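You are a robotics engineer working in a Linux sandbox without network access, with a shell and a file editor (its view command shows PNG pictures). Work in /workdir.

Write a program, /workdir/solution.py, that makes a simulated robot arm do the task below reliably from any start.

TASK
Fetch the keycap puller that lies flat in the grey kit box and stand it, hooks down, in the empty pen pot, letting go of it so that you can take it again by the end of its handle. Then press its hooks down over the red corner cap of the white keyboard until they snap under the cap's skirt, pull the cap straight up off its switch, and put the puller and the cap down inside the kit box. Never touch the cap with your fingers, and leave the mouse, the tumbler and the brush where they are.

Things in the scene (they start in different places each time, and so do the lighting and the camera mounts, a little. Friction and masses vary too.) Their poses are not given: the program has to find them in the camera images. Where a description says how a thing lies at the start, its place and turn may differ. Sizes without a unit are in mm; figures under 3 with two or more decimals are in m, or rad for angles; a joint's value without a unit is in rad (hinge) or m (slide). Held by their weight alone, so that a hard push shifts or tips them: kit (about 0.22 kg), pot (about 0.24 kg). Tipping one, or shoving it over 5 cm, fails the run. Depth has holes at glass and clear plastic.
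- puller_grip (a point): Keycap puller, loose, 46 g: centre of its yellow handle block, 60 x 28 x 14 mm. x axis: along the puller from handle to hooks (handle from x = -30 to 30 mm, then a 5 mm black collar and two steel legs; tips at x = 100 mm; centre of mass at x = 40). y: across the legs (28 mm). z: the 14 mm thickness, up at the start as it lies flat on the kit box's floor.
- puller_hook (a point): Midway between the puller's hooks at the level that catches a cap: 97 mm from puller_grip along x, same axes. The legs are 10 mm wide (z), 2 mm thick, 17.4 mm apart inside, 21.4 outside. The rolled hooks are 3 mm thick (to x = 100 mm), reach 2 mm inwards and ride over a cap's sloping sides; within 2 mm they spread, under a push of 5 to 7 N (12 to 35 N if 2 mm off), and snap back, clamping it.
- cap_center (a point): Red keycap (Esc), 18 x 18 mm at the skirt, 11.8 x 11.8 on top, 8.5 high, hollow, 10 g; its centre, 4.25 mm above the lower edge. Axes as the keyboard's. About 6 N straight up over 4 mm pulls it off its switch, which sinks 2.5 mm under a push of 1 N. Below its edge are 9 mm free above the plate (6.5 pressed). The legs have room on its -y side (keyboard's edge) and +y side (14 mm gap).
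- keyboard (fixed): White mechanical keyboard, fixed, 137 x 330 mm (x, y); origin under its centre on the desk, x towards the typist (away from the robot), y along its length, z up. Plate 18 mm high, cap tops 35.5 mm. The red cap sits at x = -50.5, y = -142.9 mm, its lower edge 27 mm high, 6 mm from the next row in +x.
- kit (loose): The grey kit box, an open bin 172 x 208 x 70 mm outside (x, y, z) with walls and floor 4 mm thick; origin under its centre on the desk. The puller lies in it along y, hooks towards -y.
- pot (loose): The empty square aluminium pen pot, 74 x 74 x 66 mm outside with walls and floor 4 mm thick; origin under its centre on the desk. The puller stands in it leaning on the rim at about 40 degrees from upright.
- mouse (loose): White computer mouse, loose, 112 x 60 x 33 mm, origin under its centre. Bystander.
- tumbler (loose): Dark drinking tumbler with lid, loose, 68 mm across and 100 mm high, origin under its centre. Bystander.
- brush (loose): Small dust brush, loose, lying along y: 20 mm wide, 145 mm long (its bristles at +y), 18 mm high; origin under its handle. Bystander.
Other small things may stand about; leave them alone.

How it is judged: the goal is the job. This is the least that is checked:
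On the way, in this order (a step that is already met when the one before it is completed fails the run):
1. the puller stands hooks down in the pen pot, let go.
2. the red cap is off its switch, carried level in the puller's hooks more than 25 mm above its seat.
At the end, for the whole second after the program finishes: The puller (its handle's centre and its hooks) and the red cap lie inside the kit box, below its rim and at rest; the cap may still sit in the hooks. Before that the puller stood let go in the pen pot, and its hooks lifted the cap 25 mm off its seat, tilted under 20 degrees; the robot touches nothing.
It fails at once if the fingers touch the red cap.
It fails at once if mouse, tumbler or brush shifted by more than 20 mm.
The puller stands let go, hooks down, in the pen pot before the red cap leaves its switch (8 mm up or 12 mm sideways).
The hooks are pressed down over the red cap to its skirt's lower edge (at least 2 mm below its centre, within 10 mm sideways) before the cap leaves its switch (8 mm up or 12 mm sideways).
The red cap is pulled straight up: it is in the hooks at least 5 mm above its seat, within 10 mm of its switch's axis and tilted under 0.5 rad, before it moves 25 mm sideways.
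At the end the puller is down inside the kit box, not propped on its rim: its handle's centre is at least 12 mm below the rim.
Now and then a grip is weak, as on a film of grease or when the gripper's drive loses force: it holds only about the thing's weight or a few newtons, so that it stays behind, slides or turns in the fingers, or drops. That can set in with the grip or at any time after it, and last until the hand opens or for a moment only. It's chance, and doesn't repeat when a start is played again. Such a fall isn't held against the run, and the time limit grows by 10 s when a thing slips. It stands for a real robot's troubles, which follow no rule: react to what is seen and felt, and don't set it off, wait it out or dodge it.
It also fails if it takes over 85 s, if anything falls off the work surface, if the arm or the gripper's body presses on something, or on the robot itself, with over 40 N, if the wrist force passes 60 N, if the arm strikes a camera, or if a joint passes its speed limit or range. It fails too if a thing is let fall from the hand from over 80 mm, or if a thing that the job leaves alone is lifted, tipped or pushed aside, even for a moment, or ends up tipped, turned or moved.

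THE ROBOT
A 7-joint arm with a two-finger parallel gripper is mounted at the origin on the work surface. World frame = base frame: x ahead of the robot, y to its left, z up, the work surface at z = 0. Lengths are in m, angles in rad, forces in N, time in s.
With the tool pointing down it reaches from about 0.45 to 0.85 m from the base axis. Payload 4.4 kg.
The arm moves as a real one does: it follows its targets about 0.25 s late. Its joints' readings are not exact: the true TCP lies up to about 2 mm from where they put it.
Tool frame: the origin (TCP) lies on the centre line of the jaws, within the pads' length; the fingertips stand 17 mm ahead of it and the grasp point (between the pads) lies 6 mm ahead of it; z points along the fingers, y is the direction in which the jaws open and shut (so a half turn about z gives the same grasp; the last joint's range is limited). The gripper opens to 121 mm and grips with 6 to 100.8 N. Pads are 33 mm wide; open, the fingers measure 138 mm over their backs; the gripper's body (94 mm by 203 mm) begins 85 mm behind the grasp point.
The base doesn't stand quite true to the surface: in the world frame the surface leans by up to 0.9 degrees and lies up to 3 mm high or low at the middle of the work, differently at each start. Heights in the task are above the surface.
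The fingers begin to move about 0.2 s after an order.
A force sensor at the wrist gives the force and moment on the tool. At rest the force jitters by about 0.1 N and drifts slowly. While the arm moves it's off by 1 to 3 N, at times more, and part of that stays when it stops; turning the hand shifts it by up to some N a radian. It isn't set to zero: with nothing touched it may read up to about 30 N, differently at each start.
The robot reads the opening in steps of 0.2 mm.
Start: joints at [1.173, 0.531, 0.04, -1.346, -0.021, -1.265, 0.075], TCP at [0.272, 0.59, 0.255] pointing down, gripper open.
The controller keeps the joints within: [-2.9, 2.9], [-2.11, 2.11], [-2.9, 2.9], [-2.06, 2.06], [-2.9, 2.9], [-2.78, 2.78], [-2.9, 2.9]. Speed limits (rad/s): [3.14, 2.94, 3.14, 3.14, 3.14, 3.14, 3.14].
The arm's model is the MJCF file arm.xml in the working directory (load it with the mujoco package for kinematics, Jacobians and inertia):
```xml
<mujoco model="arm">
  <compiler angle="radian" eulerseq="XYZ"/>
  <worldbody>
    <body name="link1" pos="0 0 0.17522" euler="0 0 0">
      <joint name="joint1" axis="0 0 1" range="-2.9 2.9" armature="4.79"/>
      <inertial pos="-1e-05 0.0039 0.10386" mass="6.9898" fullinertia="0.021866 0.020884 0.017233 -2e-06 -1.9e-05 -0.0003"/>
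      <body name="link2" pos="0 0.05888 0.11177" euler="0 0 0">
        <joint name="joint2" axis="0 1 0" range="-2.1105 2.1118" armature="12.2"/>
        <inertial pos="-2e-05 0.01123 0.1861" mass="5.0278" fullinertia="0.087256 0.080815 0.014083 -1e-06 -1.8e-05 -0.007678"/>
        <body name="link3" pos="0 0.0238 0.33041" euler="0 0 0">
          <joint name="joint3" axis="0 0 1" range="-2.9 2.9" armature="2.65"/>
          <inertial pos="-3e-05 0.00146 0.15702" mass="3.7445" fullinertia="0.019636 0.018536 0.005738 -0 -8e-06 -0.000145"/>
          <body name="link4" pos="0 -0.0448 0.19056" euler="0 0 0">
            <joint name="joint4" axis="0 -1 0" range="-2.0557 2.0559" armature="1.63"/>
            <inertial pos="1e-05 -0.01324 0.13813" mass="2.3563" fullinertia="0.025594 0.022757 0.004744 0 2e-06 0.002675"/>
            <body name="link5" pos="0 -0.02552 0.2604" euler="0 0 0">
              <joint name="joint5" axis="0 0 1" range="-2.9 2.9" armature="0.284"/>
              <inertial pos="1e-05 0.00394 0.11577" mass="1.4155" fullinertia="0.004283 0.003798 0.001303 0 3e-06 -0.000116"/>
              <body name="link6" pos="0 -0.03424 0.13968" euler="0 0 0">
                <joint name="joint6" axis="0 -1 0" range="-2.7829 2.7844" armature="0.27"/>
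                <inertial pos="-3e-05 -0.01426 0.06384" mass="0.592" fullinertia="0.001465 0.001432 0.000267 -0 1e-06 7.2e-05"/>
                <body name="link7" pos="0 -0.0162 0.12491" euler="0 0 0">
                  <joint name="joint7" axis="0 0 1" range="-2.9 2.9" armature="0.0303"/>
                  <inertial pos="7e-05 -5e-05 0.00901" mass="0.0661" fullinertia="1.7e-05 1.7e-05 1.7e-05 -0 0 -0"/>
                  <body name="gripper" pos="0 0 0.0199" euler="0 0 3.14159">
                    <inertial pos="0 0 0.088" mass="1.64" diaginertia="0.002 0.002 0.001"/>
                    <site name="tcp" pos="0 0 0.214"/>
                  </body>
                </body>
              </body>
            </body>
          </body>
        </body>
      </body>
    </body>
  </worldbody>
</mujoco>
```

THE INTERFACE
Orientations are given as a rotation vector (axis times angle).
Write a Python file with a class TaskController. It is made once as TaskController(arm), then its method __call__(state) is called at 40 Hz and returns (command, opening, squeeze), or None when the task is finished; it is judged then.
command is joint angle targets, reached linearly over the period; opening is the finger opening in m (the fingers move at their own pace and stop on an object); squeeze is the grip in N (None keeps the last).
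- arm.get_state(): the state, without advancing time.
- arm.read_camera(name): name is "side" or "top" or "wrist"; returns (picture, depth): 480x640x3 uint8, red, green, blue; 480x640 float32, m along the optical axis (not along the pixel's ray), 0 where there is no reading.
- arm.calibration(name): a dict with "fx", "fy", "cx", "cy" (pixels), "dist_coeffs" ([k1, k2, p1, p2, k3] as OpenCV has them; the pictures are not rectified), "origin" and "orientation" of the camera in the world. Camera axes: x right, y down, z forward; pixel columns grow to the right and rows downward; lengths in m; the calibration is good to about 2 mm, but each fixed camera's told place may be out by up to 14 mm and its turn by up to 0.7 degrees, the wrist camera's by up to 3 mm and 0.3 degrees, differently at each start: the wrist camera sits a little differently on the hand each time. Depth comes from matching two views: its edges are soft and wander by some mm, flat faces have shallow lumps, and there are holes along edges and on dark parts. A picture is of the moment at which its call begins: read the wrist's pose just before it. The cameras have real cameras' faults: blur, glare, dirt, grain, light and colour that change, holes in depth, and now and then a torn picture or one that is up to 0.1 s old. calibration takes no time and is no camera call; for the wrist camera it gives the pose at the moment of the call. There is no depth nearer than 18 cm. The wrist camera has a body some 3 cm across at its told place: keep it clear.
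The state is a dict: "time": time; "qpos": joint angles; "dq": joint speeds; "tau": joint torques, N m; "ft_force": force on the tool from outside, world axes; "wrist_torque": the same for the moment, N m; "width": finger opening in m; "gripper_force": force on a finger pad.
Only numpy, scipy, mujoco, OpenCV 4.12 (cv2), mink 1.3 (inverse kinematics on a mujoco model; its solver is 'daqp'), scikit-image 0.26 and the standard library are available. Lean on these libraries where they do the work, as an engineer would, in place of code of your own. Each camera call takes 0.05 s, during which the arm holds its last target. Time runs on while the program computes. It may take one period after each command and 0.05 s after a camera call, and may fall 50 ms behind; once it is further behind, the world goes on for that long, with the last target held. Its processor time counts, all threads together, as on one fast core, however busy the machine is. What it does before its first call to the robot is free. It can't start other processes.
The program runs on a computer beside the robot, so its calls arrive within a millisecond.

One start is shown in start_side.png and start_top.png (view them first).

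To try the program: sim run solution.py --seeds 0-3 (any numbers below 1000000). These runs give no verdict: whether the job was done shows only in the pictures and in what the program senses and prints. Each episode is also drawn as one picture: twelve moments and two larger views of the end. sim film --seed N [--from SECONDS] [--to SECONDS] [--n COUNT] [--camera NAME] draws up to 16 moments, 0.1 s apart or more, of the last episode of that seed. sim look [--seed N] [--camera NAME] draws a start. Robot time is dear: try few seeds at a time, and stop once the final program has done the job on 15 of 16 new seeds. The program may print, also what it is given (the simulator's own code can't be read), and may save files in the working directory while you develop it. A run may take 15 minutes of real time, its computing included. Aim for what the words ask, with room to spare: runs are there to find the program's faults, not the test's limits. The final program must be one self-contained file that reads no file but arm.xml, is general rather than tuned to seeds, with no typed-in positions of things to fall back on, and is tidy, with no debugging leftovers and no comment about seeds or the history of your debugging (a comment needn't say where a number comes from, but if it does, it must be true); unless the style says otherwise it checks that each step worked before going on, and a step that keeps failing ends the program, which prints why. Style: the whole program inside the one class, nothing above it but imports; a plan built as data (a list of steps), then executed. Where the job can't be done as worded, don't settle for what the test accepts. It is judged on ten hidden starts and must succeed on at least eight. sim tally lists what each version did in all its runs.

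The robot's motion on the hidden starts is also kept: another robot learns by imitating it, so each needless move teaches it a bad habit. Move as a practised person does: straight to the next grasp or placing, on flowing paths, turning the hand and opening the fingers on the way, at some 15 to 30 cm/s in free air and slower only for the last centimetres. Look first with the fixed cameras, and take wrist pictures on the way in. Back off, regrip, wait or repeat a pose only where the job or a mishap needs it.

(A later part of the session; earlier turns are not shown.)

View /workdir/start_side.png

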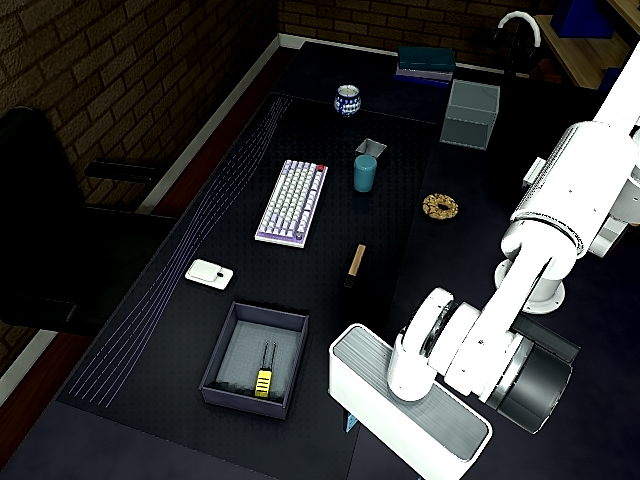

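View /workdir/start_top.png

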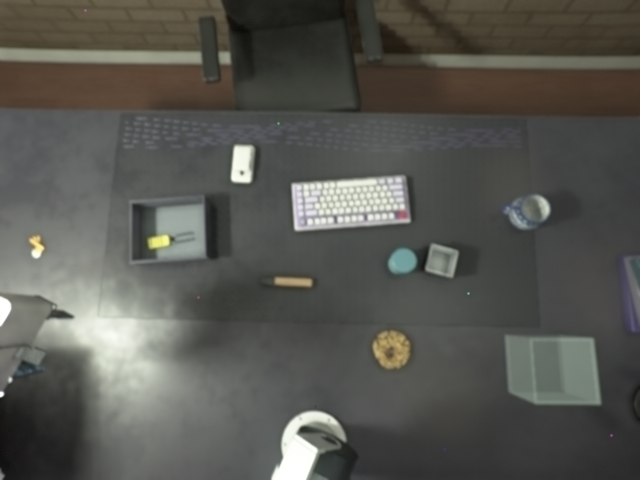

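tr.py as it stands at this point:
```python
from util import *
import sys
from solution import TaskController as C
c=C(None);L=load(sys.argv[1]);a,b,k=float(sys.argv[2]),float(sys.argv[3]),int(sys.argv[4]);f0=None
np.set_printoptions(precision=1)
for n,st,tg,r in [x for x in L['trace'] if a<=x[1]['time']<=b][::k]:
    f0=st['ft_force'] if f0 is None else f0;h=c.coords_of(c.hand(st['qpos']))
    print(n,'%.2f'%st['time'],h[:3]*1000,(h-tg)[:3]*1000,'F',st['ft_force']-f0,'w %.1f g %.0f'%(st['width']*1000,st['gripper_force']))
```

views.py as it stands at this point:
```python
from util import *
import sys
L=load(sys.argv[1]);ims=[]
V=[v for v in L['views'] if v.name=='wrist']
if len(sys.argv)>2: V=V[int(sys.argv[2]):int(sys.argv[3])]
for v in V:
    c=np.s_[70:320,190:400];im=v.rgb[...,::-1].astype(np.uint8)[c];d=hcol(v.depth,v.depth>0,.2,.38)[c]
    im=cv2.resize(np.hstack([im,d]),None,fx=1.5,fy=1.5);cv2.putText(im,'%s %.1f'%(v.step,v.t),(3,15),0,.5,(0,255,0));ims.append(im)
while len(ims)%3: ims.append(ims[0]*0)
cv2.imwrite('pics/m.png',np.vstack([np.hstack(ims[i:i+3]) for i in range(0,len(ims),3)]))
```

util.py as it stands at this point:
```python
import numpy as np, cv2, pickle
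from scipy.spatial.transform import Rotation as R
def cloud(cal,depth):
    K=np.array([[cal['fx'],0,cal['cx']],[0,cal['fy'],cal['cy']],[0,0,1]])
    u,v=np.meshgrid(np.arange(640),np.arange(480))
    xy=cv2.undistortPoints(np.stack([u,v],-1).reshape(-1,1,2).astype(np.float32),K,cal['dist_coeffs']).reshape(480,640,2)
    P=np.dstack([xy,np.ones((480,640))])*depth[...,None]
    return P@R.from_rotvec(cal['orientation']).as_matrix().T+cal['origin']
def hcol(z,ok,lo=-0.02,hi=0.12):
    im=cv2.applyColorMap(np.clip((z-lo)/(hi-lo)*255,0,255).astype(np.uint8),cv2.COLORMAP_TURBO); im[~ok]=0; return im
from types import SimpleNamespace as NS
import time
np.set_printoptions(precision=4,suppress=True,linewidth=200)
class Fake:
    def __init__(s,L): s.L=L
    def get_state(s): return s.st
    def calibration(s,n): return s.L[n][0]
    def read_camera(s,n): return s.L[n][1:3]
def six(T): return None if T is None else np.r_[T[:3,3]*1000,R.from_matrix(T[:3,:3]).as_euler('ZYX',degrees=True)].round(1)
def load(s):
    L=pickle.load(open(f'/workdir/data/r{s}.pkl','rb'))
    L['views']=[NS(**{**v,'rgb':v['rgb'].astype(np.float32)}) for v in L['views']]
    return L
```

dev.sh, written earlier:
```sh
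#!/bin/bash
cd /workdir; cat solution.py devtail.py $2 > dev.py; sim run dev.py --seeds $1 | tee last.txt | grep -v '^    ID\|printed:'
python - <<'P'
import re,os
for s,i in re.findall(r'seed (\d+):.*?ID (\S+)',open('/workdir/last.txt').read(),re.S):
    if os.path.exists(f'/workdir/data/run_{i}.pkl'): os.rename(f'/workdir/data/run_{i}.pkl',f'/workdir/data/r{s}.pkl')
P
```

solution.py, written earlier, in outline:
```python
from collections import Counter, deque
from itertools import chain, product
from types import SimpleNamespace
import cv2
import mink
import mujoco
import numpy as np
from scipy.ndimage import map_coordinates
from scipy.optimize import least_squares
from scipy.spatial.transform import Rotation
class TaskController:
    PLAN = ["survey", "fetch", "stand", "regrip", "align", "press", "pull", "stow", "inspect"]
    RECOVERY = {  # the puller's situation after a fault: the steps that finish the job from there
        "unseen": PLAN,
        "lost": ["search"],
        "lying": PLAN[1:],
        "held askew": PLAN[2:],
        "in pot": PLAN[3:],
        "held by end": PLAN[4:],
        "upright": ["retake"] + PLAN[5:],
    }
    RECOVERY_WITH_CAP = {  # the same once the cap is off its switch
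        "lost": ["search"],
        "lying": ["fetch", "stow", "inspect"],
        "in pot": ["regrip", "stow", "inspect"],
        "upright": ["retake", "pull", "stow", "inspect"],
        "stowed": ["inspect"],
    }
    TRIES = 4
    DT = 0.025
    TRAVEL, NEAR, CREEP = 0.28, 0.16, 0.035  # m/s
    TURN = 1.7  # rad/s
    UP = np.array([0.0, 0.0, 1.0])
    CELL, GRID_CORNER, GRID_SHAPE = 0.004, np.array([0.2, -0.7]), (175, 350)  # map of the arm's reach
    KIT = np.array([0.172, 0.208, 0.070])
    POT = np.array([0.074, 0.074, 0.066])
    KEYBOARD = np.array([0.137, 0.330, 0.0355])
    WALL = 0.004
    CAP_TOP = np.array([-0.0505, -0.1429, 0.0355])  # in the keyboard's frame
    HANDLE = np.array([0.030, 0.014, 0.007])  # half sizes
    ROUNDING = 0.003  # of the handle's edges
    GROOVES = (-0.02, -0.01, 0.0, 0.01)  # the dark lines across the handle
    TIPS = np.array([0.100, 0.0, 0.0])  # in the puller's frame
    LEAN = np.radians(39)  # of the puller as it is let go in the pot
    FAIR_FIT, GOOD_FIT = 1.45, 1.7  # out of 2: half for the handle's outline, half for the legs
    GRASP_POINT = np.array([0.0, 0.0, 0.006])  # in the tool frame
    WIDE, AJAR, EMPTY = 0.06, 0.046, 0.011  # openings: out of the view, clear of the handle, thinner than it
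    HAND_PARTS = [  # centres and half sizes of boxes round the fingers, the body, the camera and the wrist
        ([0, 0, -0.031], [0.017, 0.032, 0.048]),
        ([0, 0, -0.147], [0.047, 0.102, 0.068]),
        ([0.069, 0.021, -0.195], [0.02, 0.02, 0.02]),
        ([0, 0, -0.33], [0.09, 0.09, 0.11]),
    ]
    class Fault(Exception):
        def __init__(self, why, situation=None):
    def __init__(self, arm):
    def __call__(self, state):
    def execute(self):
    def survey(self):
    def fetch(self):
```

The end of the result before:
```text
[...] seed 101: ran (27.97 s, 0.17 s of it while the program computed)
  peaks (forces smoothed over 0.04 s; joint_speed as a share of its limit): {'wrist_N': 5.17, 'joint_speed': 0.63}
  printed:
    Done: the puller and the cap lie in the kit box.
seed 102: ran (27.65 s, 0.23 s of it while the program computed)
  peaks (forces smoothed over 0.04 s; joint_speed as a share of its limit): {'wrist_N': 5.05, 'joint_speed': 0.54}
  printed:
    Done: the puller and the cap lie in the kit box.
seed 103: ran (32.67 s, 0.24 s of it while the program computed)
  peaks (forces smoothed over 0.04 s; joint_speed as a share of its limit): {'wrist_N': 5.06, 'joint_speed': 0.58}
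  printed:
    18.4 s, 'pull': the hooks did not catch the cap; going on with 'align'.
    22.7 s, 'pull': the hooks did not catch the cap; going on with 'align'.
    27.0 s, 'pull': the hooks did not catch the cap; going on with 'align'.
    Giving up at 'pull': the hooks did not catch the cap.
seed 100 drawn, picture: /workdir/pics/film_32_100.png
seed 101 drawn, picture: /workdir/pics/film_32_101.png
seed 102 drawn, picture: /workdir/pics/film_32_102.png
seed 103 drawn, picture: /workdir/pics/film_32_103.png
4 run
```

```bash
cd /workdir; export OPENBLAS_NUM_THREADS=1; sim film --seed 103 --from 15.8 --to 20.3 --n 12 --camera wrist; printf '    TRIES=1\n' > inj.py; ./dev.sh 103 inj.py; python fits.py 103 | cut -c1-170; python tr.py 103 15.6 18.6 4; python views.py 103
```

View /workdir/pics/m.png

View /workdir/pics/film_32_103.png

```text
picture: /workdir/pics/part_1_103.png
seed 103: ran (26.13 s, 0.18 s of it while the program computed)
  peaks (forces smoothed over 0.04 s; joint_speed as a share of its limit): {'wrist_N': 5.17, 'joint_speed': 0.58}
    Done: the puller and the cap lie in the kit box.
    survey 0.0 | fetch 0.3 | stand 4.9 | regrip 9.5 | align 12.9 | press 15.8 | pull 17.4 | stow 18.7 | inspect 24.2
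seed 103 drawn, picture: /workdir/pics/film_33_103.png
1 run
103 fetch 2.5 [1.97] free [512.3 286.8  10.5 -96.6   2.3   2.7] 0.03s
103 stand 7.4 [[0.0, -0.8]] tips [92.   2.  51.7] ang 70.9 (was [91.6 -0.  52.7]) pot [ 484.8 -261.    -1.6    6.6    0.     0. ] 0.03s
103 regrip 10.9 [1.96] free [ 483.9 -224.    79.1  -83.7   48.3    1.1] pot [ 486.4 -261.8   -0.8    5.3    0.     0. ] 0.05s
103 align 14.7 [[-0.7, 0.0]] tips [ 38.9   1.8 113.7] ang 20.1 (was [ 39.   2. 114.]) cap [ 633.5 -197.1   34.     6.5    0.     0. ] 0.04s
103 align 15.7 [[-0.3, 0.1]] tips [ 39.5   1.8 113.7] ang 20.5 (was [ 38.9   1.8 113.7]) cap [ 633.8 -196.6   34.     6.4    0.     0. ] 0.04s
103 press 17.4 [[0.3, 0.3]] tips [ 39.3   1.8 113.8] ang 20.4 (was [ 39.5   1.8 113.7]) 0.03s
103 pull 18.3 [[-0.1, 0.5]] tips [ 38.8   1.6 113.9] ang 20.1 (was [ 39.3   1.8 113.8]) tips in cap [ -1.8  -0.9 -11.3] 0.05s
103 stow 20.7 [[0.0, 0.1]] tips [ 38.9   1.9 114.4] ang 20.0 (was [ 38.8   1.6 113.9]) 0.02s
103 inspect 24.8 [1.91] free [525.8 296.5  10.1 -83.5   1.4  -1.3] 0.03s
align 15.61 [ 636.  -193.9  160.8] [0.1 1.1 1.6] F [0. 0. 0.] w 27.6 g 70
press 15.76 [ 635.5 -195.5  159.8] [-1.  -0.9  1.8] F [ 0.7 -0.  -0.3] w 27.6 g 70
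press 15.86 [ 635.3 -195.4  159.4] [-1.1 -0.9  2.8] F [ 0.4  0.  -0.1] w 27.6 g 70
press 15.96 [ 635.7 -195.2  159.1] [-0.8 -0.6  3.9] F [ 0.5 -0.3 -0.2] w 27.6 g 70
press 16.06 [ 636.4 -195.   158.6] [-0.1 -0.5  4.7] F [ 0.5 -0.1 -0.2] w 27.6 g 70
press 16.16 [ 636.5 -194.7  157.6] [ 0.  -0.2  5.1] F [ 0.2 -0.2 -0.1] w 27.6 g 70
press 16.26 [ 636.5 -194.5  156.3] [-0.   0.   5.2] F [ 0.4  0.  -0.3] w 27.6 g 70
press 16.36 [ 636.1 -194.4  155.3] [-0.4  0.1  5.6] F [ 0.5  0.  -0.2] w 27.6 g 70
press 16.46 [ 636.5 -194.5  154.2] [-0.   0.   5.9] F [ 0.1 -0.  -0.1] w 27.6 g 70
press 16.56 [ 636.9 -194.6  153. ] [ 0.4 -0.1  6.1] F [ 0.3  0.  -0.1] w 27.6 g 70
press 16.66 [ 636.8 -194.6  151.5] [ 0.3 -0.1  6. ] F [ 0.1 -0.1 -0.1] w 27.6 g 70
press 16.76 [ 636.6 -194.7  150.1] [ 0.2 -0.2  5.9] F [ 0.9 -0.2  0.4] w 27.6 g 70
press 16.86 [ 636.6 -194.7  148.6] [ 0.1 -0.2  5.9] F [-0.1 -0.3  0.4] w 27.6 g 70
press 16.96 [ 636.5 -194.7  147.2] [ 0.  -0.2  5.9] F [ 0.  -0.4  0.8] w 27.6 g 70
press 17.06 [ 636.5 -194.7  145.9] [ 0.  -0.2  5.6] F [ 0.1 -0.4  1.5] w 27.6 g 70
press 17.16 [ 636.5 -194.7  144.6] [ 0.  -0.2  4.2] F [ 0.4 -0.4  1.9] w 27.6 g 70
press 17.26 [ 636.5 -194.7  143.1] [ 0.  -0.1  2.7] F [ 0.6 -0.7  0.8] w 27.6 g 70
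press 17.36 [ 636.5 -194.6  141.7] [ 0.  -0.1  1.3] F [ 0.5 -0.9 -0.8] w 27.6 g 70
pull 17.51 [ 636.4 -194.6  140.6] [-0. -0. -1.] F [ 0.4 -0.4 -0. ] w 27.6 g 70
pull 17.61 [ 636.4 -194.6  140.5] [-0.  -0.  -3.6] F [ 0.4 -0.7  0.1] w 27.6 g 70
pull 17.71 [ 636.4 -194.6  140.5] [-0.  -0.  -6.1] F [ 0.4 -0.5 -0. ] w 27.6 g 70
pull 17.81 [ 636.4 -194.6  140.5] [-0.  -0.  -8.5] F [ 0.5 -0.6  0.1] w 27.6 g 70
pull 17.91 [ 636.1 -194.5  141. ] [ -0.3   0.1 -10.5] F [ 0.2 -0.3 -0.8] w 27.6 g 70
pull 18.01 [ 636.1 -194.5  143. ] [ -0.4   0.1 -10.3] F [ 0.3 -1.  -1.5] w 27.6 g 70
pull 18.11 [ 636.2 -194.4  145.2] [-0.3  0.2 -8.1] F [ 0.2 -0.7 -5. ] w 27.6 g 70
pull 18.21 [ 636.2 -194.4  148.1] [-0.3  0.2 -5.2] F [ 0.1  0.8 -0.2] w 27.6 g 70
pull 18.31 [ 636.5 -194.4  151. ] [ 0.   0.1 -2.3] F [ 0.3 -0.3 -0.3] w 27.6 g 70
pull 18.46 [ 636.6 -194.4  152.8] [  0.1   0.1 -16.2] F [ 0.4 -0.  -0. ] w 27.6 g 70
pull 18.56 [ 636.5 -194.4  153.1] [ -0.    0.1 -31.5] F [ 0.5 -0.3 -0.2] w 27.6 g 70
```

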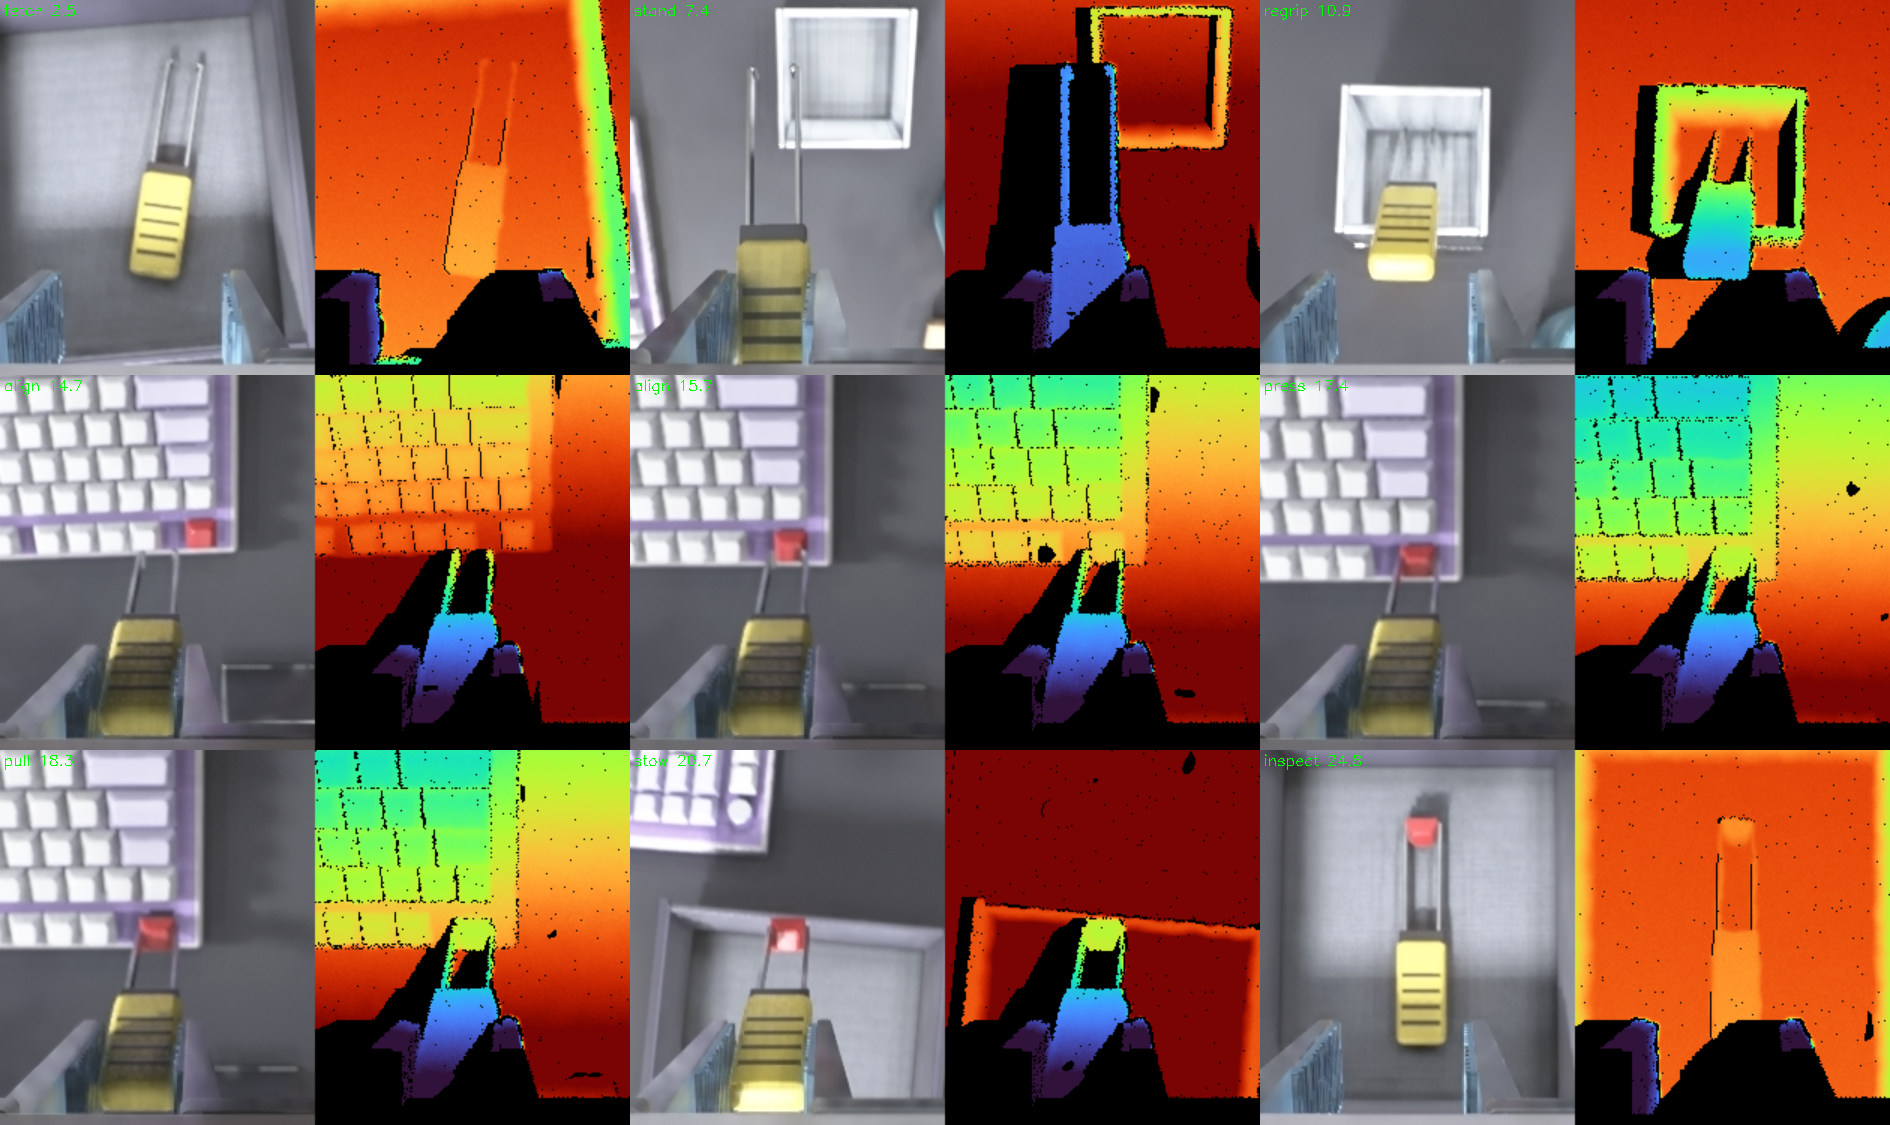

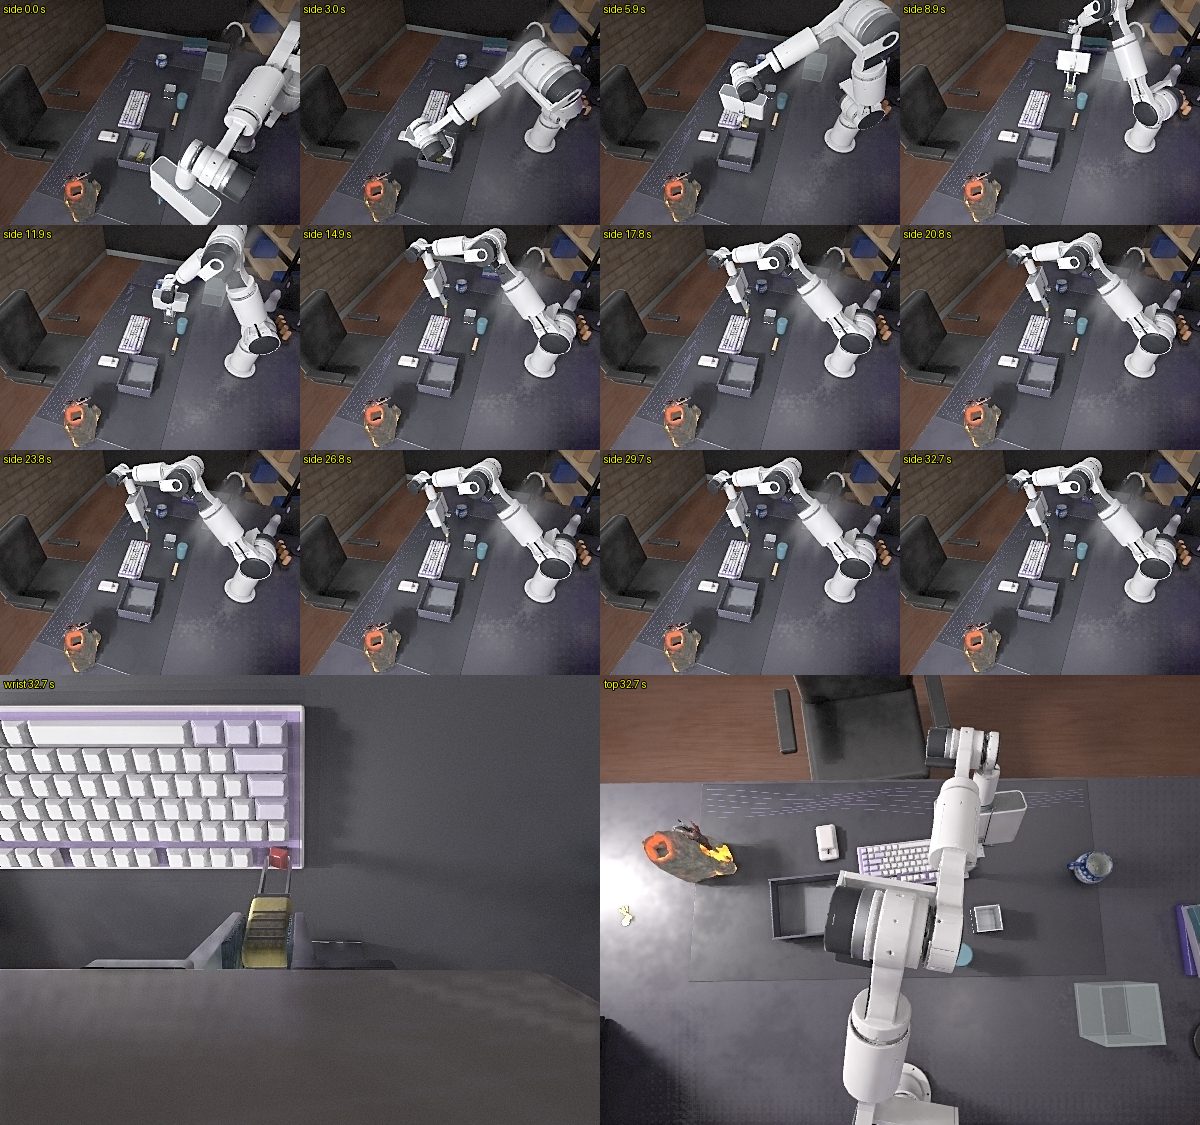

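```bash
cd /workdir; export OPENBLAS_NUM_THREADS=1; python - <<'E'
from util import *
from solution import TaskController as C
im=cv2.imread('pics/part_1_103.png');print(im.shape);w=im.shape[1]//4;h=im.shape[0]//3;k=w/640
T=[im[r*h:(r+1)*h,c*w:(c+1)*w] for r in range(3) for c in range(4)]
T=[cv2.resize(t[int(140*k):int(310*k),int(230*k):int(350*k)],(312,442),interpolation=cv2.INTER_CUBIC) for t in T]
cv2.imwrite('pics/m.png',np.vstack([np.hstack(T[:6]),np.hstack(T[6:])]))
c=C(None)
for s in '1 2 4 6 8 9 11 12 14 103'.split():
    L=load(s);v=[v for v in L['views'] if v.step=='pull'][0];K=v.ctx['cap'];h=v.ctx['held']
    tr=[x for x in L['trace'] if x[0]=='press'];z=np.array([c.out_of(c.hand(x[1]['qpos'])@h,c.TIPS)[2]-K[2,3] for x in tr])*1e3;F=np.array([x[1]['ft_force'][2] for x in tr]);i=F.argmax();j=i+np.argmax(F[i:]<F[:20].mean()+.4)
    print(s,[(c.into(K,p)*1e3).round(1) for p,_,_ in c.red_patches(v)],'tips',(c.into(K,c.out_of(v.hand@h,c.TIPS))*1e3).round(1),'peak at %.1f snap %.1f end %.1f'%(z[i],z[j],z[-1]))
E
```

View /workdir/pics/m.png

```text
(675, 1200, 3)
1 [array([4.5, 0.1, 8.1])] tips [ 1.9  0.2 -3.2] peak at -9.8 snap -13.3 end -13.6
2 [array([4.7, 0.8, 7.1])] tips [-0.2  0.2 -2.8] peak at -9.4 snap -12.6 end -13.3
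4 [array([4.9, 1.5, 6.6])] tips [ 0.4  0.2 -2.7] peak at -8.2 snap -11.6 end -13.5
6 [array([4.5, 0.8, 7.2])] tips [ 0.3  0.3 -3.5] peak at -10.1 snap -13.3 end -14.0
8 [array([4.1, 0.7, 6.7])] tips [ 0.2 -0.  -3.4] peak at -9.3 snap -12.9 end -13.8
9 [array([ 4.8, -0.9,  6.6])] tips [ 0.5  0.2 -2.8] peak at -7.9 snap -11.3 end -13.5
11 [array([4.7, 1. , 7.2])] tips [-0.2  0.2 -3.1] peak at -8.7 snap -12.3 end -13.5
12 [array([ 4.1, -0.3,  6.5])] tips [-0.1  0.1 -3.1] peak at -8.6 snap -11.9 end -13.5
14 [array([4.5, 0.2, 6.6])] tips [ 0.1  0.1 -3.6] peak at -8.7 snap -12.4 end -14.0
103 [array([4.8, 0.6, 7.1])] tips [-0.1  0.1 -2.9] peak at -10.2 snap -12.7 end -13.3
```

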